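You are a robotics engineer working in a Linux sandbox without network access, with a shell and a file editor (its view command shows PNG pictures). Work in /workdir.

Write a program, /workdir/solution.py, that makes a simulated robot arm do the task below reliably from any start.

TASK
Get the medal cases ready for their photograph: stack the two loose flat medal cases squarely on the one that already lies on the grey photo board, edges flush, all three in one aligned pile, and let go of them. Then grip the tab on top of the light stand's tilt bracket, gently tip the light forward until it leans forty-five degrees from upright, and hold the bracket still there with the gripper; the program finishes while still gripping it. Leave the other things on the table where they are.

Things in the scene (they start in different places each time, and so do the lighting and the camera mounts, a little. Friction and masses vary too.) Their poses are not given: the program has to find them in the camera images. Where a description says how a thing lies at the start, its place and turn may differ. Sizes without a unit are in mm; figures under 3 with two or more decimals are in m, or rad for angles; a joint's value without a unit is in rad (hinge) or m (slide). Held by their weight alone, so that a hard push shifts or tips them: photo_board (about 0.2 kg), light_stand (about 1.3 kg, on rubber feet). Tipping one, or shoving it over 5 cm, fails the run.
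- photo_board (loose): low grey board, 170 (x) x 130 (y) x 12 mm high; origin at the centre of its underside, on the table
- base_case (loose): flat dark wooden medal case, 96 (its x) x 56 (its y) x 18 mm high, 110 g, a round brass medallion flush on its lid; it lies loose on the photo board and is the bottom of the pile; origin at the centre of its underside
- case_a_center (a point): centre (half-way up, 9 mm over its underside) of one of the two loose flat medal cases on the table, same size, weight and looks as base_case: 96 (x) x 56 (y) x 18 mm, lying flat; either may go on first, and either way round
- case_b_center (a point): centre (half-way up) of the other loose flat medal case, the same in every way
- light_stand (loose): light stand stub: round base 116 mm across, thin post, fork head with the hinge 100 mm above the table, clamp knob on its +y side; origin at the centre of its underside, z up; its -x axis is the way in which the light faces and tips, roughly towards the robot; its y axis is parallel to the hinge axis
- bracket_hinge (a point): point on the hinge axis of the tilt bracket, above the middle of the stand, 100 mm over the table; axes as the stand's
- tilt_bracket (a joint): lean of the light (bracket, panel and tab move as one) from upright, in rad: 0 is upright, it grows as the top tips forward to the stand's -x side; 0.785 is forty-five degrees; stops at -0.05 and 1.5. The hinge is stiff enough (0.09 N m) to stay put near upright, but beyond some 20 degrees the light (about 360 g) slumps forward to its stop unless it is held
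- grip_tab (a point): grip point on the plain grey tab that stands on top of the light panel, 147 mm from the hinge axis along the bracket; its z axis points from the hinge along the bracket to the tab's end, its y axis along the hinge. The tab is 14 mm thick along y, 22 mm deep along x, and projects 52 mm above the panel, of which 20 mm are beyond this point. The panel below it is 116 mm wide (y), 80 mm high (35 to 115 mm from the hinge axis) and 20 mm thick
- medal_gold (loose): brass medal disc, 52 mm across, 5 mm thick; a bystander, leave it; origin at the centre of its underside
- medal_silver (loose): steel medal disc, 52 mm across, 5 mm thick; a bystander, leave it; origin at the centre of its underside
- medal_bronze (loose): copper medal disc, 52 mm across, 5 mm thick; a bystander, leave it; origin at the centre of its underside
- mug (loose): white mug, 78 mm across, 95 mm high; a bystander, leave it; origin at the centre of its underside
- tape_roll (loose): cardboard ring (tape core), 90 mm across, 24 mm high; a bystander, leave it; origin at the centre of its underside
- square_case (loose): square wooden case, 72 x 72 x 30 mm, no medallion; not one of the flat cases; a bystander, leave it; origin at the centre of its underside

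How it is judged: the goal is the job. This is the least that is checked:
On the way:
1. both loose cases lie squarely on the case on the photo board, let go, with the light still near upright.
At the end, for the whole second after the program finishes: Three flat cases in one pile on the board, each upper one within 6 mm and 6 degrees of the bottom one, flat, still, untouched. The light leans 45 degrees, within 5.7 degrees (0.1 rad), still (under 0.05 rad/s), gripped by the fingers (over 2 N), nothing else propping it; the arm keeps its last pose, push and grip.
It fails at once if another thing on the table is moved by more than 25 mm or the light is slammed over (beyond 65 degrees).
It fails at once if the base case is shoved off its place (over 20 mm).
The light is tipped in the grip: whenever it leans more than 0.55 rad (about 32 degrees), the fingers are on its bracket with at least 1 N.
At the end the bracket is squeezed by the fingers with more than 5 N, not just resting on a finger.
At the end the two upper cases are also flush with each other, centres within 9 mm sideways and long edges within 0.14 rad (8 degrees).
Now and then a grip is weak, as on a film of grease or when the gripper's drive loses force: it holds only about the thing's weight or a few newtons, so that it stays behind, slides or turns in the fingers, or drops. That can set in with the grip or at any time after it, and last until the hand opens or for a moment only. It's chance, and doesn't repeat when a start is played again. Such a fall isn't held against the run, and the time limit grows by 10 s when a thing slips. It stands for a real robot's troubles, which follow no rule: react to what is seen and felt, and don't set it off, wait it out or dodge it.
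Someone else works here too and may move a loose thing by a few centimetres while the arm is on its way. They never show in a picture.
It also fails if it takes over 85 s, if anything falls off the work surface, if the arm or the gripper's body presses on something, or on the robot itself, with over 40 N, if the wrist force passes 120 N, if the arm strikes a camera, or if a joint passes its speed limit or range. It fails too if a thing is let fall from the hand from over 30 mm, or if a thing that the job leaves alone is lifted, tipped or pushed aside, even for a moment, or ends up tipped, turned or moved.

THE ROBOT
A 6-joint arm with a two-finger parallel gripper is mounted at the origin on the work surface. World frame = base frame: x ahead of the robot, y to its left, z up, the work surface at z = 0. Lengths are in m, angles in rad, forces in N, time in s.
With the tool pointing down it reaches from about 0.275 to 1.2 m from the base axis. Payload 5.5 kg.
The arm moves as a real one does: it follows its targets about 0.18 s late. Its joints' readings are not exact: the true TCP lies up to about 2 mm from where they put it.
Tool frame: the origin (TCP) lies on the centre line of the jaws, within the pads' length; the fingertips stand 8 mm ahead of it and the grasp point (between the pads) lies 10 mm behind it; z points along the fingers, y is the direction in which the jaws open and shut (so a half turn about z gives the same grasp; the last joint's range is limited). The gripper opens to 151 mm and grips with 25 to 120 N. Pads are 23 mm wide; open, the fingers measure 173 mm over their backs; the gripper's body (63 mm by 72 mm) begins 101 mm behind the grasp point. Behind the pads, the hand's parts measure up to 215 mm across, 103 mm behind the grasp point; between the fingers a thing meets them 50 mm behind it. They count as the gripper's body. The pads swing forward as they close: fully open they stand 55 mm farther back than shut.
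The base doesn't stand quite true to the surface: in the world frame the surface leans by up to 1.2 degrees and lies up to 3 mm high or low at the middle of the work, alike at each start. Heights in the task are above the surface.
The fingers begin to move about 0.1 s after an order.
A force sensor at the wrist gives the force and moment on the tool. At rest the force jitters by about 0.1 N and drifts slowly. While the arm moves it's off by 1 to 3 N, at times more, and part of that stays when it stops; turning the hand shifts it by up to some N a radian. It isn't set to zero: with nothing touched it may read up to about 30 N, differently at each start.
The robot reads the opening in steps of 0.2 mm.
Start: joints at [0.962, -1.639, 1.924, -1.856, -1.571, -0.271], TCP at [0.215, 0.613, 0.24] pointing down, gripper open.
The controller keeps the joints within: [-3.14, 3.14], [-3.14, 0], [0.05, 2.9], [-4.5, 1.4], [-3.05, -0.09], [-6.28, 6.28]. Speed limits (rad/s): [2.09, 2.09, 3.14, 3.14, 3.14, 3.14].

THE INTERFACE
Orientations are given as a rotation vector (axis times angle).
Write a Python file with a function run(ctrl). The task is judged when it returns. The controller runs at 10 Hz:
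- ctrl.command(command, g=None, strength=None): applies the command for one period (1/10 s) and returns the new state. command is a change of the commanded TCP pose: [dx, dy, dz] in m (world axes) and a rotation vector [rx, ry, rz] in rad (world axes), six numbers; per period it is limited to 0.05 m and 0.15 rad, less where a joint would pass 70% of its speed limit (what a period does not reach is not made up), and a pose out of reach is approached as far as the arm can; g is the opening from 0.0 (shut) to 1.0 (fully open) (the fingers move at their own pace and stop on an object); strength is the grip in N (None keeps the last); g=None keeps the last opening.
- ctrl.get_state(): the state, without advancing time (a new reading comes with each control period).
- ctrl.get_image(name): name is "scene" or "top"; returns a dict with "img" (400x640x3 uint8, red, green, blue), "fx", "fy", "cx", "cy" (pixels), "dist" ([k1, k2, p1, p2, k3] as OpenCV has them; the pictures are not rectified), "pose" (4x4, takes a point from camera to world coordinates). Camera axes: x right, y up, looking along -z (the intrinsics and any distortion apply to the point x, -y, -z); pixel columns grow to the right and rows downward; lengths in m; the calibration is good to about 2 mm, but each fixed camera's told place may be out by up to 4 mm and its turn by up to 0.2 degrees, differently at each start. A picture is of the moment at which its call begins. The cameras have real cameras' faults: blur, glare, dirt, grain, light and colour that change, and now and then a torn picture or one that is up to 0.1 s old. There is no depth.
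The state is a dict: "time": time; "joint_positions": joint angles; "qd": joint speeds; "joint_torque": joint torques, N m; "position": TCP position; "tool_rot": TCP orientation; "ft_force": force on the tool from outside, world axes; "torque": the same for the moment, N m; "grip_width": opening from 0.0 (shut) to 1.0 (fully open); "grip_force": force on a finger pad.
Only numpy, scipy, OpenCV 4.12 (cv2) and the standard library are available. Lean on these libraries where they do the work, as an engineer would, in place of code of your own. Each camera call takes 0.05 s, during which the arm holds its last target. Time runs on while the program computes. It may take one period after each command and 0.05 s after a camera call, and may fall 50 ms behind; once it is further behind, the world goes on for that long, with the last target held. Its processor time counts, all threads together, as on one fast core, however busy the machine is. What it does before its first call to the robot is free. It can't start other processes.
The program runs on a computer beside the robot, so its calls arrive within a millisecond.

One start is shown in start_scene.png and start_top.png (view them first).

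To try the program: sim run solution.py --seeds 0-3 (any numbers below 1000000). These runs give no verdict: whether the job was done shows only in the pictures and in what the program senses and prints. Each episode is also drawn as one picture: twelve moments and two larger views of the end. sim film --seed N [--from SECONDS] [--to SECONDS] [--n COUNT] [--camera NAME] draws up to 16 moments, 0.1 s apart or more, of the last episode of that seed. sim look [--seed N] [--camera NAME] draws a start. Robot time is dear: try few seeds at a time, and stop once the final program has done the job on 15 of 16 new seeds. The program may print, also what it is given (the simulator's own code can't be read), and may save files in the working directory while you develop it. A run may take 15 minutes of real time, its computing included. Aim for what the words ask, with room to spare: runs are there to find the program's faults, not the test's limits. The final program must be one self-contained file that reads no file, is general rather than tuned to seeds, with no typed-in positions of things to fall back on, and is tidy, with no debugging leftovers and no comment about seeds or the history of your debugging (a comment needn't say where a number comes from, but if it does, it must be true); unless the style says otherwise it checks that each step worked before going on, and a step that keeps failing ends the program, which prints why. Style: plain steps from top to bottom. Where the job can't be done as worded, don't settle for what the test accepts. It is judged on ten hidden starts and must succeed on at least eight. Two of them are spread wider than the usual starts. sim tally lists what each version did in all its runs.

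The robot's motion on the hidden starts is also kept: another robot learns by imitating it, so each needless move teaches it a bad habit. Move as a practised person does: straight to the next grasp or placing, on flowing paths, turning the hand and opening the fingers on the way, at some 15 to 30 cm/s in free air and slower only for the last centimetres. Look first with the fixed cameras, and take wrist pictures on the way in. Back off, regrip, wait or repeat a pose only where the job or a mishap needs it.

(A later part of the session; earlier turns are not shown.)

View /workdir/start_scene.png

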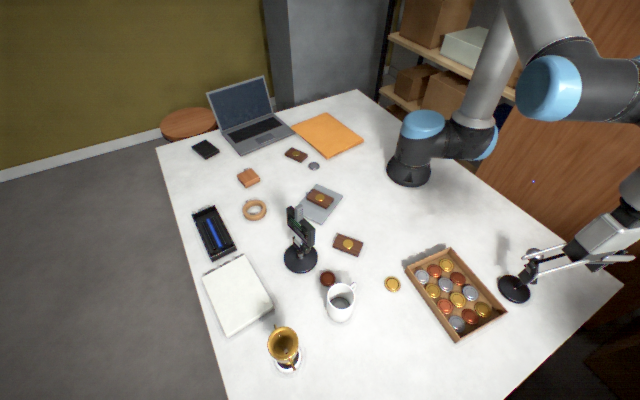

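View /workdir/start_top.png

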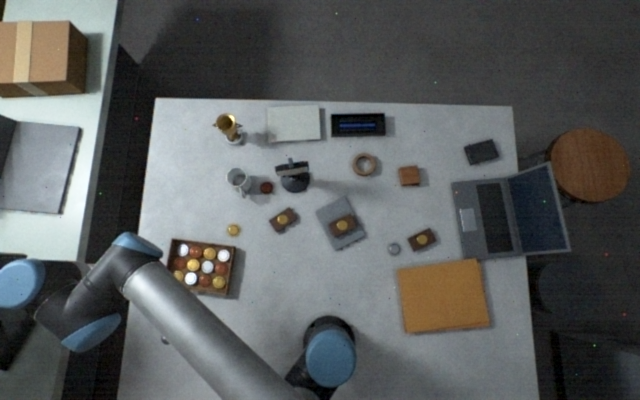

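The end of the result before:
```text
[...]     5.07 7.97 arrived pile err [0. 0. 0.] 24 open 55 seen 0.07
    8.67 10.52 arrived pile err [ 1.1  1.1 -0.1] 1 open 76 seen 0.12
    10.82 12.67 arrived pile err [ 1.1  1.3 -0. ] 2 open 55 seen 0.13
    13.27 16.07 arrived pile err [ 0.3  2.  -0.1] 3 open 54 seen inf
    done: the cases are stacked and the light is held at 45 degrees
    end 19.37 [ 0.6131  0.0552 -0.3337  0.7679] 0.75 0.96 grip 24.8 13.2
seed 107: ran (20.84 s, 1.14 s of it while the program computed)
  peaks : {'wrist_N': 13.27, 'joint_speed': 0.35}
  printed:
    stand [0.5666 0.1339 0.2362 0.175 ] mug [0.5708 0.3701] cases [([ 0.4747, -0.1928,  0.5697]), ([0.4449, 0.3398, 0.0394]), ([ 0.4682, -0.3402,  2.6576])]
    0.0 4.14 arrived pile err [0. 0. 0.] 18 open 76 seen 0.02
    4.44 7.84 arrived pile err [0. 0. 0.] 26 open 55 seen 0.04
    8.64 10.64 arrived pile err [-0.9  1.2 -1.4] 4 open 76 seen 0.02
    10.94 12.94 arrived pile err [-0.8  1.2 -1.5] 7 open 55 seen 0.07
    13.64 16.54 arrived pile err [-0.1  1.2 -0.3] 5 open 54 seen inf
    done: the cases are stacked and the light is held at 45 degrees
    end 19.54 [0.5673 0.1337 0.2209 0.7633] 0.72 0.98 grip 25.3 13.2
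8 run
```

```bash
cd /workdir; grep -A40 'seed 103: ran' log.txt | grep -e RUM -e MOVED; python3 tr.py 103 16.4 17.3; python3 tr.py 103 28.5 29; python3 tr.py 100 4.9 8.4 | cut -c1-5,30-; cat > im.py <<'E'
from solution import *
import pickle,sys
L=pickle.load(open('logs/s%s.pkl'%sys.argv[1],'rb'));o=[];t0,t1=map(float,sys.argv[2:4]);b=L['tab']['pile'][0]
for i,(n,st,im) in enumerate(L['img']):
    if t0<st['time']<t1:
        v=View([im],L['tab']['corr'][n]);c=np.round(v.project(above_table(*b[:2],.04)))
        p=cv2.resize(cv2.getRectSubPix(im['img'],(49,49),tuple(c)),None,fx=8,fy=8,interpolation=cv2.INTER_CUBIC);cv2.putText(p,'%.1f %s'%(st['time'],n),(5,20),0,.7,(255,0,0),2);o.append(p)
        for t,j,nv,th in L['fits']:
            q,sh,su=th[0]
            if j==i and len(q)==6 and np.hypot(*(q-b)[:2])<.05: print(round(t,2),n,((q-b)[:4]*[1e3,1e3,57.3,1e3]).round(1),round(sh,2),round(su,2))
o=o[:10]
while len(o)%5:o.append(o[0]*0)
cv2.imwrite('pics/a.png',np.vstack([np.hstack(o[i:i+5]) for i in range(0,len(o),5)])[...,::-1])
E
python3 im.py 103 13.4 17.1
```

View /workdir/pics/a.png

```text
       2.86 scene RUMOUR [0.3482 0.2715 1.6471 0.018 ] [ 0.0001 -0.0186  0.0025  0.    ] 1.0 0.97
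       3.01 scene MOVED [0.3482 0.2715 1.6471 0.018 ] [ 0.0001 -0.0185  0.0043  0.    ] 1.0 0.96
       14.16 scene RUMOUR [ 0.5025 -0.0589  0.7256  0.066 ] [-0.0018  0.0012  0.4126  0.    ] 0.86 0.75
16.46 [-0.  -0.  -3.4] 0.00 76 [501.7 -57.5  67.3] [-0.1 -0.8 -0.2] w 76.0 F 0.0
16.56 [-0.  -0.  -2.2] 0.00 76 [501.7 -57.5  63. ] [ 0.1 -0.8 -0.5] w 76.0 F 0.0
16.66 [-0.  -0.  -1.3] 0.00 76 [501.6 -57.6  59.8] [-0.1 -0.8 -0.4] w 76.0 F 0.0
16.76 [0. 0. 0.] 0.00 0.0 [501.6 -57.5  57.8] [ 0.7 -0.6 -0.1] w 76.0 F 0.0
16.86 [0. 0. 0.] 0.00 0.0 [502.2 -57.8  57.4] [-4.3  1.2 16.6] w 67.5 F 18.7
16.96 [0. 0. 0.] 0.00 76 [502.4 -57.9  57.3] [-5.   1.4 19. ] w 67.5 F 18.9
17.21 [0.  0.  4.2] 0.00 None [501.6 -57.5  56.6] [ 0.4 -0.7 -0.6] w 76.0 F 0.0
28.56 [ 0.  -0.  -1.6] 0.00 None [501.4 -57.1  60.3] [ 0.5 -0.6  0. ] w 76.0 F 0.0
28.66 [ 0.  -0.  -0.1] 0.00 None [501.4 -57.   58. ] [ 0.4 -1.1 -0.5] w 76.0 F 0.0
28.76 [0. 0. 0.] 0.00 0.0 [501.4 -57.1  56.9] [ 0.2 -1.1 -0. ] w 76.0 F 0.0
28.86 [0. 0. 0.] 0.00 0.0 [501.4 -57.1  56.5] [ 3.2 -2.8  0.7] w 61.6 F 0.6
28.96 [0. 0. 0.] 0.00 0.0 [501.8 -57.3  56.8] [-2.5  0.1  9.9] w 59.4 F 22.8
4.97 .8  86.8   7.2] [ 0.3 -0.1  0.3] w 76.0 F 0.0
5.08 .8  86.8   6.8] [ 0.3 -0.2  0.1] w 61.6 F 0.0
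5.17 .2  86.7   6.9] [-1.6  0.5  8.9] w 55.1 F 26.2
5.28 [452.   86.7   7. ] [ 0.3 -0.6 -0.8] w 55.1 F 26.5
5.38 ne [451.6  86.8   9.3] [ 0.1  0.1 -1.7] w 55.1 F 26.5
5.47 ne [451.5  86.8  16.5] [ 0.3 -0.5 -2.5] w 55.1 F 26.5
5.58 ne [451.7  85.9  29.2] [ 0.6  0.5 -1.3] w 55.1 F 26.5
5.72  None [451.7  79.3  49. ] [ 1.1  0.6 -0.5] w 55.1 F 26.5
5.83  None [450.7  70.4  58.7] [1.3 0.2 0.4] w 55.1 F 26.4
5.92  None [449.8  58.4  66.9] [1.3 1.2 0.3] w 55.1 F 26.4
6.08  None [448.3  41.   74.8] [ 0.1  0.9 -0.5] w 55.1 F 26.4
6.17  None [447.2  29.9  78.2] [ 0.5  0.8 -0.3] w 55.1 F 26.4
6.28  None [446.1  17.1  81. ] [ 1.4  1.5 -0. ] w 55.1 F 26.4
6.42  None [444.6  -0.5  83.7] [ 0.7  1.2 -0.2] w 55.1 F 26.4
6.53  None [443.6 -11.7  84.4] [0.4 1.1 0.1] w 55.1 F 26.4
6.62  None [442.6 -24.4  83.9] [0.8 1.1 0.4] w 55.1 F 26.4
6.78  None [441.1 -41.7  80.5] [0.4 1.  0.1] w 55.1 F 26.4
6.88  None [440.5 -51.2  74.6] [1.1 1.2 0.6] w 55.1 F 26.4
6.97 ne [439.8 -57.1  65.8] [ 1.1  0.9 -0.3] w 55.1 F 26.4
7.08 ne [439.4 -59.7  57.3] [ 0.6  0.6 -1.8] w 55.1 F 26.4
7.17 ne [439.2 -60.6  50.8] [ 0.8  1.  -1. ] w 55.1 F 26.4
7.28 ne [439.1 -60.9  46.2] [ 0.9  1.3 -1. ] w 55.1 F 26.4
7.38 ne [439.1 -61.   43. ] [ 0.6  1.5 -0.9] w 55.6 F 11.4
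7.47 ne [439.2 -61.1  41.1] [0.6 2.1 0.7] w 55.9 F 7.4
7.58 ne [439.3 -61.1  40. ] [0.8 1.9 1.1] w 55.9 F 7.4
7.67 ne [439.3 -61.1  39.3] [0.5 2.1 1.3] w 55.9 F 7.3
7.78 ne [439.3 -61.1  38.7] [0.4 2.  1. ] w 55.9 F 7.3
7.88 ne [439.3 -61.1  38.2] [0.4 1.5 1.2] w 55.9 F 7.3
7.97 ne [439.8 -61.4  38.2] [-4.1  4.  18.9] w 55.1 F 26.6
8.07 [440.1 -61.6  38.2] [-4.2  4.  19.5] w 55.1 F 26.7
8.18 8 -61.4  38.3] [1.5 1.2 2.4] w 55.1 F 25.8
8.28 3 -61.1  38.3] [0.7 1.3 0.5] w 69.5 F 0.0
8.38 [439.2 -61.1  38.7] [ 0.9  1.3 -0.3] w 76.0 F 0.0
13.81 scene [ 1.  -1.4  0.2 36. ] 0.9 0.66
14.16 scene [ 0.9 -1.1 -0.8 36. ] 0.86 0.62
14.16 scene [-0.9 -0.2 23.8 36. ] 0.86 0.75
14.31 scene [-1.   0.1 23.5 36. ] 0.88 0.72
15.16 top [ 0.2  1.8 23.3 36. ] 0.64 0.71
15.16 top [ 0.7  1.3 -0.3 18. ] 0.0 0.0
15.51 scene [-1.  -0.2 23.3 36. ] 1.0 0.76
15.51 scene [ 0.1  1.7 -0.3 18. ] 0.13 0.17
15.86 scene [-1.  -0.1 23.1 36. ] 1.0 0.74
15.86 scene [ 0.1  1.7 -0.3 18. ] 0.13 0.17
16.21 scene [-1.1  0.1 22.8 36. ] 1.0 0.76
16.21 scene [ 0.7  1.3 -0.3 18. ] 0.09 0.0
16.96 scene [-1.4  0.1 22.5 36. ] 0.76 0.91
16.96 scene [-1.1  0.  21.8 36. ] 0.8 0.88
16.96 scene [-1.2  0.1 21.7 36. ] 0.82 0.85
```

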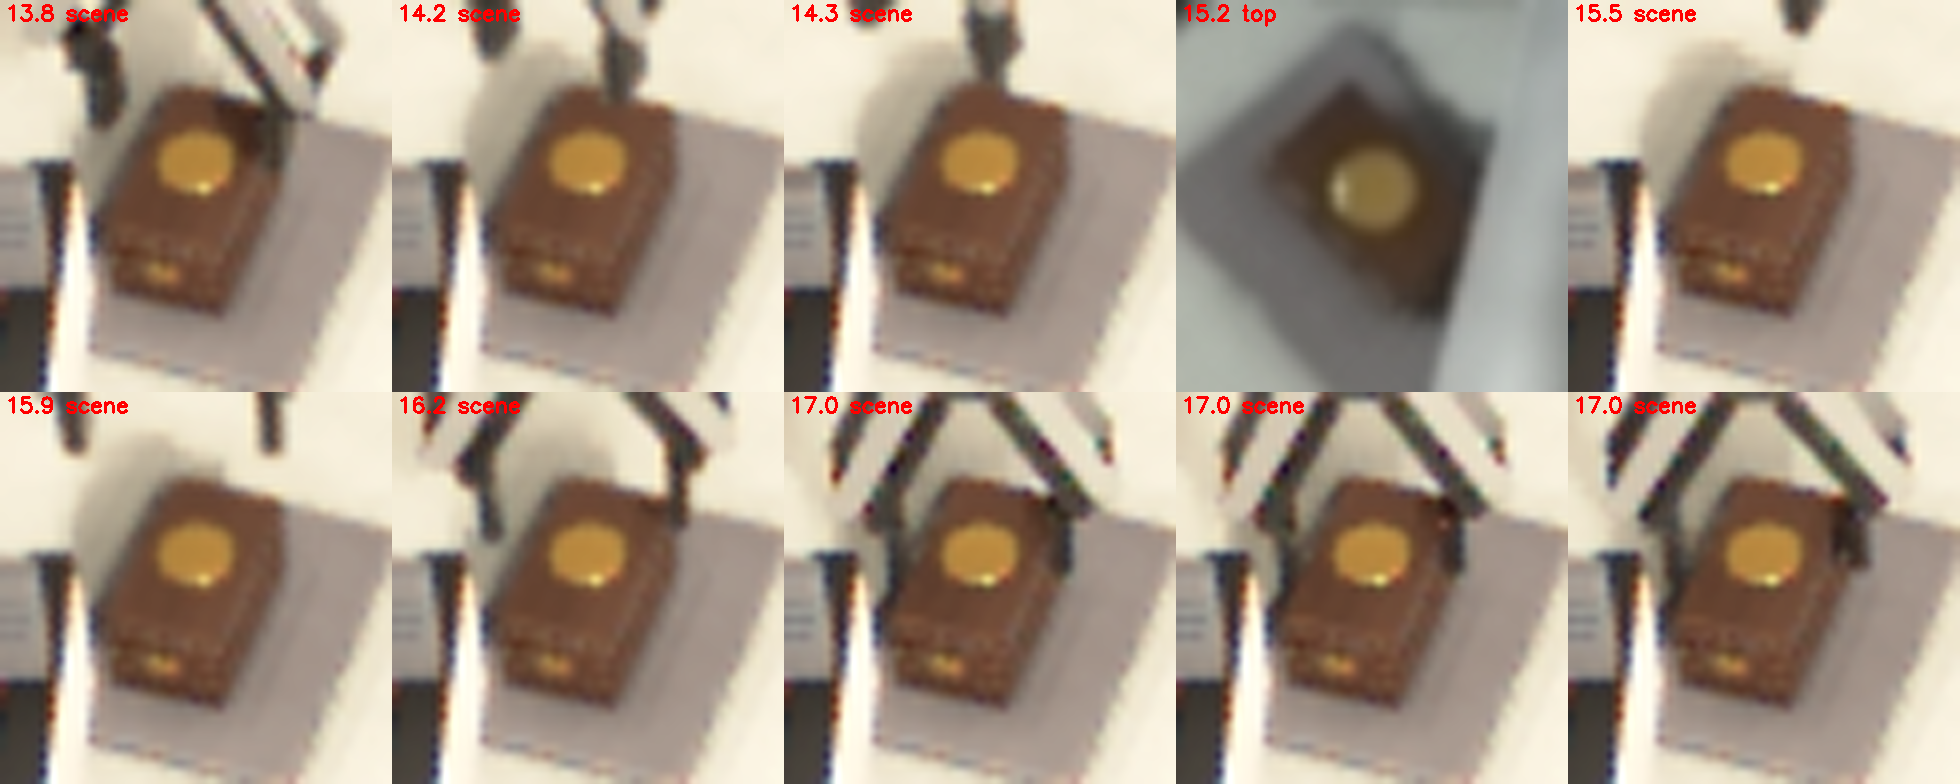

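```bash
cd /workdir; python3 - <<'E'
t=open('t9.py').read()
t=t[:t.index("for mix in")].replace("and sh>.5 and su>.6","and sh>.4").replace("if f in ('logs/s14.pkl',): continue","").replace("L['img'][i][1]['grip_force']<1:","L['img'][i][1]['grip_force']<1 and not (f[6:-4] in ('14','103') and t>14.5):")
t+='''R={}
for f,n,st,im,corr,st0,base,h in items:
    v=View([im],corr);v.hide(Robot(C(st)).solids()+[a for a,k in stand_shape(st0)[1:4]])
    k=round((h-.03)/.018);lid,ax=case_frame(base)
    for shrink in (0,.008,.014,.02,None):
        below=[] if shrink is None else [(box([.096-shrink,.056-shrink,.018*k],z=-.018)@ax.T+lid,BLANK)]
        p0=np.r_[base[:3],h,0,0];th=Thing(lambda p:case_shape(p)+below,p0,PLACED_CASE);fit([v],[th])
        m=best_fits([v],search([v],th,p0+CASE_VARIANTS,h,.066))[0];bad=abs(np.sin(m.pose[2]-p0[2]))>.1 or np.hypot(*(m.pose-p0)[:2])>.005
        if th.shown>.3: R.setdefault((str(shrink),n),[]).append(np.r_[(th.pose-p0)[:3]*[1e3,1e3,57.3],th.support,bad,bad and m.support>max(.65,th.support+.1)])
for k,r in sorted(R.items()): r=np.array(r);print(k,len(r),r.mean(0),r.std(0)[:4],'yaw',np.percentile(abs(r[:,2]),[90,100]),'pos',np.percentile(np.hypot(r[:,0],r[:,1]),[90,100]),'sup',np.percentile(r[:,3],[0,5]))
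'''
open('t9.py','w').write(t)
E
OMP_NUM_THREADS=1 python3 t9.py
```

```text
190
('0', 'scene') 151 [-0.2   0.64 -0.24  0.93  0.23  0.02] [1.1  1.02 0.51 0.1 ] yaw [0.93 1.59] pos [2.47 3.19] sup [0.54 0.69]
('0', 'top') 39 [-0.3   1.14  0.03  0.96  0.18  0.  ] [0.8  0.94 0.22 0.07] yaw [0.26 0.9 ] pos [2.62 3.38] sup [0.72 0.82]
('0.008', 'scene') 151 [-0.2   0.65 -0.25  0.93  0.19  0.02] [1.14 1.04 0.53 0.1 ] yaw [0.92 1.59] pos [2.53 3.22] sup [0.57 0.68]
('0.008', 'top') 39 [-0.38  0.64 -0.15  0.81  0.64  0.  ] [0.76 1.11 0.74 0.14] yaw [1.37 2.05] pos [2.53 3.07] sup [0.45 0.61]
('0.014', 'scene') 151 [-0.15  0.66 -0.25  0.91  0.15  0.01] [1.08 1.04 0.54 0.1 ] yaw [1.02 1.49] pos [2.52 3.1 ] sup [0.62 0.68]
('0.014', 'top') 39 [-0.68  0.65 -0.03  0.74  0.54  0.  ] [0.76 1.15 0.89 0.12] yaw [1.53 2.19] pos [2.49 3.52] sup [0.49 0.58]
('0.02', 'scene') 151 [-0.15  0.68 -0.21  0.87  0.18  0.01] [1.07 1.04 0.54 0.1 ] yaw [0.92 1.42] pos [2.48 3.12] sup [0.56 0.64]
('0.02', 'top') 39 [-0.79  0.69  0.02  0.72  0.41  0.  ] [0.82 1.15 0.96 0.11] yaw [1.55 2.62] pos [2.66 3.36] sup [0.46 0.57]
('None', 'scene') 151 [-0.14  0.73 -0.21  0.7   0.38  0.01] [1.11 1.03 0.56 0.12] yaw [0.98 1.49] pos [2.51 3.53] sup [0.39 0.53]
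('None', 'top') 39 [-0.78  0.68  0.02  0.71  0.18  0.  ] [0.81 1.15 0.96 0.1 ] yaw [1.55 2.62] pos [2.66 3.36] sup [0.46 0.57]
```

```bash
cd /workdir; cp solution.py sol_bak.py; sed -i 's/self.grey = cv2.extractChannel(self.image, 0)/self.grey = cv2.extractChannel(self.image, 1)/' solution.py; sed -i 's/(0,.008,.014,.02,None)/(0,.014,None)/' t9.py; OMP_NUM_THREADS=1 python3 t9.py;  sed -i 's/np.ones((5, 5))) + 2/np.ones((3, 3))) + 4/' solution.py; OMP_NUM_THREADS=1 python3 t9.py; cp sol_bak.py solution.py;  sed -i 's/cv2.dilate(cv2.magnitude(gx, gy), np.ones((5, 5))) + 2/cv2.magnitude(gx, gy) + 4/;s/self.grey = cv2.extractChannel(self.image, 0)/self.grey = cv2.extractChannel(self.image, 1)/' solution.py; OMP_NUM_THREADS=1 python3 t9.py; cp sol_bak.py solution.py
```

```text
190
('0', 'scene') 151 [-0.2   0.64 -0.24  0.93  0.19  0.01] [1.1  1.02 0.51 0.1 ] yaw [0.93 1.59] pos [2.47 3.19] sup [0.54 0.69]
('0', 'top') 39 [-0.3   1.14  0.03  0.96  0.28  0.  ] [0.8  0.94 0.22 0.07] yaw [0.26 0.9 ] pos [2.62 3.38] sup [0.72 0.82]
('0.014', 'scene') 151 [-0.15  0.66 -0.25  0.91  0.12  0.01] [1.08 1.04 0.54 0.1 ] yaw [1.02 1.49] pos [2.52 3.1 ] sup [0.62 0.68]
('0.014', 'top') 39 [-0.68  0.65 -0.03  0.74  0.38  0.  ] [0.76 1.15 0.89 0.12] yaw [1.53 2.19] pos [2.49 3.52] sup [0.49 0.58]
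('None', 'scene') 151 [-0.14  0.73 -0.21  0.7   0.26  0.  ] [1.11 1.03 0.56 0.12] yaw [0.98 1.49] pos [2.51 3.53] sup [0.39 0.53]
('None', 'top') 39 [-0.78  0.68  0.02  0.71  0.13  0.  ] [0.81 1.15 0.96 0.1 ] yaw [1.55 2.62] pos [2.66 3.36] sup [0.46 0.57]
190
('0', 'scene') 151 [-0.2   0.64 -0.24  0.93  0.16  0.01] [1.1  1.02 0.51 0.1 ] yaw [0.93 1.59] pos [2.47 3.19] sup [0.54 0.69]
('0', 'top') 39 [-0.3   1.14  0.03  0.96  0.28  0.  ] [0.8  0.94 0.22 0.07] yaw [0.26 0.9 ] pos [2.62 3.38] sup [0.72 0.82]
('0.014', 'scene') 151 [-0.15  0.66 -0.25  0.91  0.13  0.01] [1.08 1.04 0.54 0.1 ] yaw [1.02 1.49] pos [2.52 3.1 ] sup [0.62 0.68]
('0.014', 'top') 39 [-0.68  0.65 -0.03  0.74  0.38  0.  ] [0.76 1.15 0.89 0.12] yaw [1.53 2.19] pos [2.49 3.52] sup [0.49 0.58]
('None', 'scene') 151 [-0.14  0.73 -0.21  0.7   0.28  0.  ] [1.11 1.03 0.56 0.12] yaw [0.98 1.49] pos [2.51 3.53] sup [0.39 0.53]
('None', 'top') 39 [-0.78  0.68  0.02  0.71  0.15  0.  ] [0.81 1.15 0.96 0.1 ] yaw [1.55 2.62] pos [2.66 3.36] sup [0.46 0.57]
190
('0', 'scene') 151 [-0.2   0.64 -0.24  0.93  0.26  0.  ] [1.1  1.02 0.51 0.1 ] yaw [0.93 1.59] pos [2.47 3.19] sup [0.54 0.69]
('0', 'top') 39 [-0.3   1.14  0.03  0.96  0.23  0.  ] [0.8  0.94 0.22 0.07] yaw [0.26 0.9 ] pos [2.62 3.38] sup [0.72 0.82]
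('0.014', 'scene') 151 [-0.15  0.66 -0.25  0.91  0.26  0.01] [1.08 1.04 0.54 0.1 ] yaw [1.02 1.49] pos [2.52 3.1 ] sup [0.62 0.68]
('0.014', 'top') 39 [-0.68  0.65 -0.03  0.74  0.46  0.  ] [0.76 1.15 0.89 0.12] yaw [1.53 2.19] pos [2.49 3.52] sup [0.49 0.58]
('None', 'scene') 151 [-0.14  0.73 -0.21  0.7   0.48  0.  ] [1.11 1.03 0.56 0.12] yaw [0.98 1.49] pos [2.51 3.53] sup [0.39 0.53]
('None', 'top') 39 [-0.78  0.68  0.02  0.71  0.31  0.  ] [0.81 1.15 0.96 0.1 ] yaw [1.55 2.62] pos [2.66 3.36] sup [0.46 0.57]
```

```bash
cd /workdir; python3 - <<'E'
t=open('t9.py').read()
t=t.replace("(0,.014,None)","(.014,None)").replace("m=best_fits([v],search([v],th,p0+CASE_VARIANTS,h,.066))[0];","th.slack=FLAT_CASE;m=search([v],th,p0+CASE_VARIANTS,h,.066)[0];m=best_fits([v],[m.at(m.pose+[0,0,d,0,0,0]) for d in DS])[0];")
t="import sys\nDS=eval(sys.argv[1])\n"+t
open('t9.py','w').write(t)
E
export OMP_NUM_THREADS=1; mkdir -p alt; sed 's/self.grey = cv2.extractChannel(self.image, 0)/self.grey = cv2.extractChannel(self.image, 1)/' solution.py > alt/solution.py; cp t9.py t8.py alt/
(python3 t9.py "[0]" >o1 & python3 t9.py "[0,-.3,.3]" >o2 & python3 alt/t9.py "[0]" >o3 & python3 alt/t9.py "[0,-.3,.3]" >o4 ; wait); cut -c1-70 o1 o2 o3 o4
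```

```text
190
('0.014', 'scene') 151 [-0.15  0.66 -0.25  0.91  0.09  0.01] [1.08 1.0
('0.014', 'top') 39 [-0.68  0.65 -0.03  0.74  0.51  0.05] [0.76 1.15 0
('None', 'scene') 151 [-0.14  0.73 -0.21  0.7   0.3   0.01] [1.11 1.03
('None', 'top') 39 [-0.78  0.68  0.02  0.71  0.23  0.03] [0.81 1.15 0.
190
('0.014', 'scene') 151 [-0.15  0.66 -0.25  0.91  0.1   0.01] [1.08 1.0
('0.014', 'top') 39 [-0.68  0.65 -0.03  0.74  0.49  0.05] [0.76 1.15 0
('None', 'scene') 151 [-0.14  0.73 -0.21  0.7   0.27  0.01] [1.11 1.03
('None', 'top') 39 [-0.78  0.68  0.02  0.71  0.26  0.03] [0.81 1.15 0.
190
('0.014', 'scene') 151 [-0.15  0.66 -0.25  0.91  0.1   0.01] [1.08 1.0
('0.014', 'top') 39 [-0.68  0.65 -0.03  0.74  0.28  0.03] [0.76 1.15 0
('None', 'scene') 151 [-0.14  0.73 -0.21  0.7   0.22  0.  ] [1.11 1.03
('None', 'top') 39 [-0.78  0.68  0.02  0.71  0.18  0.03] [0.81 1.15 0.
190
('0.014', 'scene') 151 [-0.15  0.66 -0.25  0.91  0.1   0.01] [1.08 1.0
('0.014', 'top') 39 [-0.68  0.65 -0.03  0.74  0.31  0.03] [0.76 1.15 0
('None', 'scene') 151 [-0.14  0.73 -0.21  0.7   0.22  0.  ] [1.11 1.03
('None', 'top') 39 [-0.78  0.68  0.02  0.71  0.21  0.05] [0.81 1.15 0.
```

```bash
cd /workdir; python3 - <<'E'
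t=open('t9.py').read()
t=t.replace("R={}","R={};P=[];done=set()").replace("(.014,None)","(.014,)")
t=t.replace("        if th.shown>.3:","""        if th.shown>.3 and bad and (f,n) not in done:
            done.add((f,n));print(f,n,((m.pose-p0)[:3]*[1e3,1e3,57.3]).round(1),round(m.support,2),round(th.support,2),round(th.shown,2))
            c=np.round(v.project(lid+UP*.02));g=v.image[...,1];p=cv2.getRectSubPix(g,(41,41),tuple(c));p=cv2.resize(np.clip(p*255/np.percentile(p,95),0,255).astype(np.uint8),None,fx=9,fy=9,interpolation=cv2.INTER_CUBIC);p=np.dstack([p]*3)
            for tt,col in ((th,(0,255,0)),(m,(0,0,255))):
                for u in v.outline(tt.shape_of(tt.pose))[1]: cv2.circle(p,np.round((u-c+20.5)*9-.5).astype(int).tolist(),2,col,-1)
            P.append(p)
        if th.shown>.3:""")
t+="P=P[:15]\nwhile len(P)%5:P.append(P[0]*0)\ncv2.imwrite('pics/a.png',np.vstack([np.hstack(P[i:i+5]) for i in range(0,len(P),5)]))\n"
open('alt/t10.py','w').write(t)
E
OMP_NUM_THREADS=1 python3 alt/t10.py "[0]"
```

View /workdir/pics/a.png

```text
190
logs/s100.pkl scene [ -2.9  -2.2 -13.5] 0.85 0.69 0.53
logs/s101.pkl top [-0.9  0.5 59.1] 0.55 0.76 0.43
logs/s103.pkl scene [ 0.7  0.4 -6.8] 0.73 0.64 0.92
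logs/s103.pkl top [  1.3   2.4 -45. ] 0.49 0.62 1.0
logs/s106.pkl scene [-3.6 24.9 81.9] 0.59 0.71 0.75
logs/s107.pkl scene [-1.6  1.4 -8.1] 0.79 0.89 0.82
logs/s12.pkl scene [31.6 14.7 72. ] 0.33 0.95 0.46
logs/s13.pkl top [  0.3   1.  -20. ] 0.58 0.65 1.0
logs/s13.pkl scene [ 60.8 -11.    1. ] 0.45 0.96 0.5
logs/s16.pkl top [-0.7  1.6 60.3] 0.6 0.73 0.84
logs/s17.pkl top [32.1 30.1 41.2] 0.42 0.86 0.5
logs/s19.pkl scene [ 36.  -51.9 -82.5] 0.31 1.0 0.45
logs/s3.pkl scene [27.4 13.5 82.3] 0.54 0.91 0.64
logs/s4.pkl scene [ 0.2 -1.7 13.9] 0.65 0.66 1.0
logs/s4.pkl top [ -0.9   0.1 -34.8] 0.47 0.49 0.77
logs/s5.pkl top [ 0.7  2.6 21.5] 0.55 0.65 0.88
logs/s6.pkl top [-0.8  0.7 -6.8] 0.62 0.62 0.95
logs/s9.pkl top [-0.8  0.4  8.6] 0.64 0.63 0.69
('0.014', 'scene') 151 [-0.15  0.66 -0.25  0.91  0.1   0.01] [1.08 1.04 0.54 0.1 ] yaw [1.02 1.49] pos [2.52 3.1 ] sup [0.62 0.68]
('0.014', 'top') 39 [-0.68  0.65 -0.03  0.74  0.28  0.03] [0.76 1.15 0.89 0.12] yaw [1.53 2.19] pos [2.49 3.52] sup [0.49 0.58]
```

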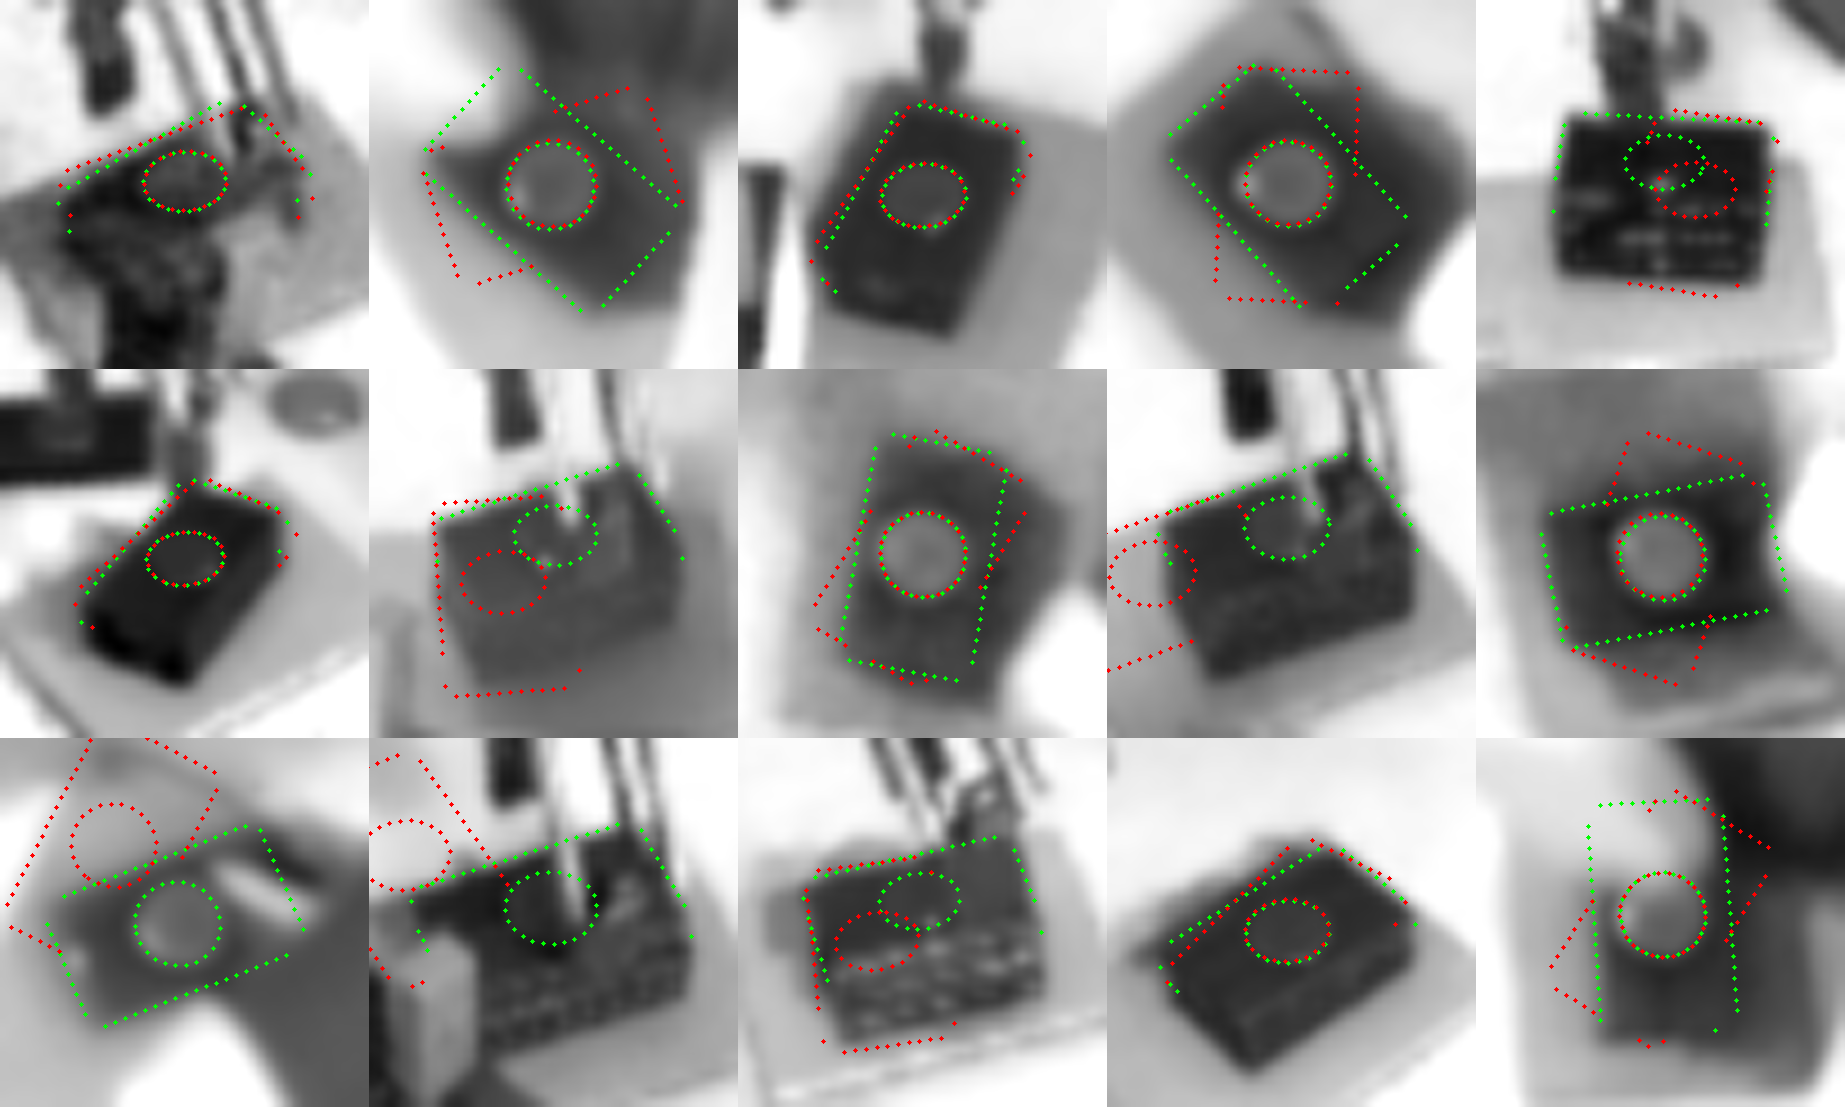

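```bash
cd /workdir; python3 - <<'E'
exec(open('ed.py').read())
rep("max(0.65, seen.support + 0.1)","max(0.65, seen.support + 0.2)")
between("    def close(self)","    def open(self",'''    def grip(self, width):
        """Close on a thing of a given width, afresh if the grip is weak. Returns whether it is there."""
        for _ in range(3):
            for period in range(15):
                before = self.opening
                self.command(opening=0.0)
                fits = abs(self.opening + PAD_SQUASH - width) < 0.002
                if fits and self.grips_firmly:
                    return True
                if period > 2 and abs(self.opening - before) < 0.0005:
                    break
            self.open(width + JAW_ROOM)
            if not fits:
                return False
        raise Failure("the fingers do not grip firmly")

''')
rep("JAW_ROOM = 0.020 ","PAD_SQUASH = 0.001          # a firm grip reads this much narrower than the thing\nJAW_ROOM = 0.020 ")
rep("FLUSH_SHIFT, FLUSH_TURN = 0.004, 0.085","FLUSH = 0.004               # a case further off than this is placed again")
rep('''        rot, pos = self.rot, self.pos
        return [s @ rot.T + pos for s in hand_solids(self.opening, self.held)] + arm_solids(self.state["joint_positions"])
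''','''        hand = np.array(hand_solids(self.opening, self.held)) @ self.rot.T + self.pos
        return list(hand) + arm_solids(self.state["joint_positions"])
''')
rep('''        rims = search([top], Thing(mug_rim_shape, [0, 0], [0.01] * 2), work_area_cells(0.28), MUG_HEIGHT, 0.141, count=12)
''','''        mug = Thing(mug_rim_shape, [0, 0], [0.01] * 2)
        rims = search([top], mug, work_area_cells(0.28), MUG_HEIGHT, 0.141, count=12)
''')
rep('''PLACED_CASE = np.array([0.01, 0.01, 0.04, 0, 0, 0])     # the pads have squared it
''','''PILED_CASE = np.array([0.01, 0.01, 0.04, 0, 0, 0])      # shadows on the board make its yaw hard to see
''')
rep('''FLAT_CASE = np''','''# How freely a fit may change a case's pose.
FLAT_CASE = np''')
rep('''CASE_VARIANTS = np.array([[0, 0, yaw, 0, 0, 0] for yaw in CASE_YAWS - CASE_YAWS[7]])
STAND_VARIANTS = np.array([[0, 0, yaw, 0] for yaw in np.linspace(-0.36, 0.36, 7)])
''','''# The turns that are tried when a thing is no longer where it was.
CASE_TURNS = CASE_YAWS - CASE_YAWS[7]
STAND_TURNS = np.linspace(-0.36, 0.36, 7)
''')
rep("def follow(view, thing, variants, height):","def follow(view, thing, turns, height):")
rep('''        matches = best_fits([view], search([view], thing, thing.pose + variants, height, 0.066))
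''','''        guesses = [np.r_[thing.pose[:2], thing.pose[2] + angle, thing.pose[3:]] for angle in turns]
        matches = best_fits([view], search([view], thing, guesses, height, 0.066))
''')
rep("STAND_VARIANTS, 0)","STAND_TURNS, 0)")
rep("            if follow(view, case, CASE_VARIANTS, case.pose[3]):","            squared_by_pads = case.pose[3] > self.pile[0].pose[3]\n            if follow(view, case, [0] if squared_by_pads else CASE_TURNS, case.pose[3]):")
rep('''        self.pile, self.loose = cases[:1], cases[1:]
''','''        self.pile, self.loose = cases[:1], cases[1:]
        self.pile[0].slack = PILED_CASE
''')
between("    def add_to_pile","    def find_stray",'''    def add_to_pile(self):
        lid, axes = case_frame(self.pile[0].pose)
        core = box(CASE * [0.85, 0.75, len(self.pile)], z=-CASE[2]) @ axes.T + lid
        self.pile.append(Thing(lambda pose: case_shape(pose) + [(core, BLANK)], self.next_place(), PILED_CASE))

    def still_lies_there(self, case):
        case.sightings, case.rumour, before = 0, None, case.pose
        for _ in range(3):
            self.glance(case, [case])
        return case.sightings >= 2 and np.linalg.norm(case.pose[:2] - before[:2]) < 0.008

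''')
between("    def pile_is_askew","    def clearance",'''    def pile_is_askew(self):
        top = self.pile[-1]
        return top.sightings >= 2 and np.linalg.norm(top.pose[:2] - self.pile[0].pose[:2]) > FLUSH

''')
between("def find_again","    spot, rot =",'''def look_for(robot, table, case):
    """Find a case that got away, drawing the arm out of the cameras' way as far as needed."""
''')
between('''    if outcome == "arrived" or robot.pos[2]''',"def touch_down",'''    low_enough = outcome == "arrived" or robot.pos[2] < goal()[0][2] + 0.006
    if low_enough and robot.grip(width):
        return True
    print("missed the case")
    look_for(robot, table, case)
    return False


''')
rep('''        find_again(robot, table, case)
    elif''','''        if not table.still_lies_there(case):
            look_for(robot, table, case)
    elif''')
rep('''    robot.close()
    if abs(robot.opening - TAB_THICKNESS) > 0.005:
        print("missed the tab")
        robot.open(TAB_THICKNESS + 2 * JAW_ROOM)
        return False
''','''    if not robot.grip(TAB_THICKNESS):
        print("missed the tab")
        table.survey_stand([table.look_past_arm(name) for name in CAMERAS])
        return False
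''')
between("    def survey(self)","        mug = Thing",'''    def survey_stand(self, views):
        """Find the stand: first its round base, in the scene camera, then the light's yaw and lean."""
        base = Thing(stand_base_shape, [0, 0], [0.01] * 2)
        x, y = best_fits(views, search(views[1:], base, work_area_cells(0.112), 0, 0.057, count=3))[0].pose
        stand = Thing(stand_shape, np.zeros(4), [0.01, 0.01, 0.2, 0.1])
        guesses = [[x, y, yaw, lean] for yaw in np.arange(-1.2, 1.3, 0.15) for lean in (0.04, 0.16)]
        yaw = search(views, stand, guesses, 0, 0.003)[0].pose[2]
        self.stand = best_fits(views, [stand.at([x, y, yaw, lean]) for lean in (0.02, 0.1, 0.18)])[0]

    def survey(self):
        """Correct the cameras and find the stand, the mug and the three cases. Returns whether it worked."""
        views = top, scene = [self.look(name, shots=3) for name in CAMERAS]
        foot = Thing(robot_foot_shape, [], [])
        fit(views, [foot], cameras_too=True, reaches=(4, 2))
        self.survey_stand(views)

''')
rep('''def tab_grip(''','''def stack_cases(robot, table):
    """Put the loose cases on the pile, the highest or nearest first; one that isn't flush is placed again."""
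    for _ in range(9):
        if table.pile_is_askew():
            print("the top case is not flush")
            table.loose.append(table.pile.pop())
        if not table.loose:
            return
        case = min(table.loose, key=lambda c: (-c.pose[3], np.linalg.norm(c.pose[:2] - robot.pos[:2])))
        width, angle = choose_grip(robot, table, case)
        if pick_up(robot, table, case, width, angle):
            put_on_pile(robot, table, case, width, angle)
    raise Failure("the cases would not stack")


def tab_grip(''')
between("def run(",None,'''def run(ctrl):
    robot = Robot(ctrl)
    table = Table(robot)
    try:
        if not any(table.survey() for _ in range(3)):
            raise Failure("could not find the three cases and the light stand")
        for _ in range(5):
            stack_cases(robot, table)
            if not reach_for_tab(robot, table):
                continue
            if tip_light(robot, table):
                print("done: the cases are stacked and the light is held at 45 degrees")
                return
        raise Failure("could not finish the pile and get a good hold of the light")
    except Failure as failure:
        print("stopped:", failure)
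''')
rep('''Returns whether they got there."""
    angle''','''Returns False if they don't get there or the pile needs mending."""
    angle''')
save()
E
python3 - <<'E'
import pickle,numpy as np,glob
for f in sorted(glob.glob('logs/s10?.pkl')):
    t=np.array([c[2]['time'] for c in pickle.load(open(f,'rb'))['cmd']]);d=np.diff(t);print(f,round(t[0],2),[(round(a,1),round(b,2)) for a,b in zip(t[1:].tolist(),d.tolist()) if b>.16])
E
OMP_NUM_THREADS=1 python3 -m cProfile -s tottime t8.py > o1; grep -c True o1; grep False o1; grep -A22 ncalls o1 | cut -c1-130
```

```text
logs/s100.pkl 1.38 [(19.2, 0.2)]
logs/s101.pkl 1.92 [(4.2, 0.2), (19.8, 0.2)]
logs/s102.pkl 1.42 [(19.7, 0.2)]
logs/s103.pkl 1.51 [(17.2, 0.25), (18.6, 0.25), (20.1, 0.25), (21.5, 0.25), (23.0, 0.25), (24.5, 0.25), (26.1, 0.25), (27.7, 0.25)]
logs/s104.pkl 2.11 [(20.3, 0.2)]
logs/s105.pkl 2.01 [(4.6, 0.22), (20.5, 0.2)]
logs/s106.pkl 2.07 [(19.4, 0.2)]
logs/s107.pkl 1.54 [(19.5, 0.2)]
47
        1    0.000    0.000    0.000    0.000 argparse.py:1022(_StoreFalseAction)
   ncalls  tottime  percall  cumtime  percall filename:lineno(function)
    25116   16.462    0.001   16.462    0.001 {matchTemplate}
   314840    8.775    0.000   12.735    0.000 solution.py:233(project)
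    29084    6.292    0.000   18.724    0.001 solution.py:255(outline)
   976173    5.932    0.000    5.932    0.000 {method 'reduce' of 'numpy.ufunc' objects}
   252115    3.025    0.000    4.461    0.000 _index_tricks_impl.py:344(__getitem__)
    25116    1.996    0.000   45.741    0.002 solution.py:288(match)
    25116    1.508    0.000    1.508    0.000 {warpAffine}
    10180    1.416    0.000    1.416    0.000 {method 'partition' of 'numpy.ndarray' objects}
   204104    1.412    0.000    7.843    0.000 solution.py:324(misfit)
129270/64635    1.339    0.000    1.889    0.000 numeric.py:1219(roll)
  1598599    1.147    0.000    1.162    0.000 {built-in method numpy.array}
    31236    1.091    0.000    1.091    0.000 {remap}
      414    1.068    0.003   53.736    0.130 solution.py:382(search)
    49540    1.057    0.000   16.444    0.000 solution.py:366(residuals)
   322776    1.037    0.000    1.073    0.000 _methods.py:98(_clip)
   295766    1.009    0.000    1.464    0.000 solution.py:57(turn)
   294792    0.986    0.000    1.894    0.000 shape_base.py:220(vstack)
    64819    0.678    0.000    0.678    0.000 {convexHull}
       46    0.622    0.014    0.622    0.014 {built-in method _pickle.load}
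   785318    0.618    0.000    3.156    0.000 fromnumeric.py:51(_wrapfunc)
   213767    0.605    0.000    0.893    0.000 numeric.py:1420(normalize_axis_tuple)
    51156    0.560    0.000    6.922    0.000 solution.py:356(apply)
```

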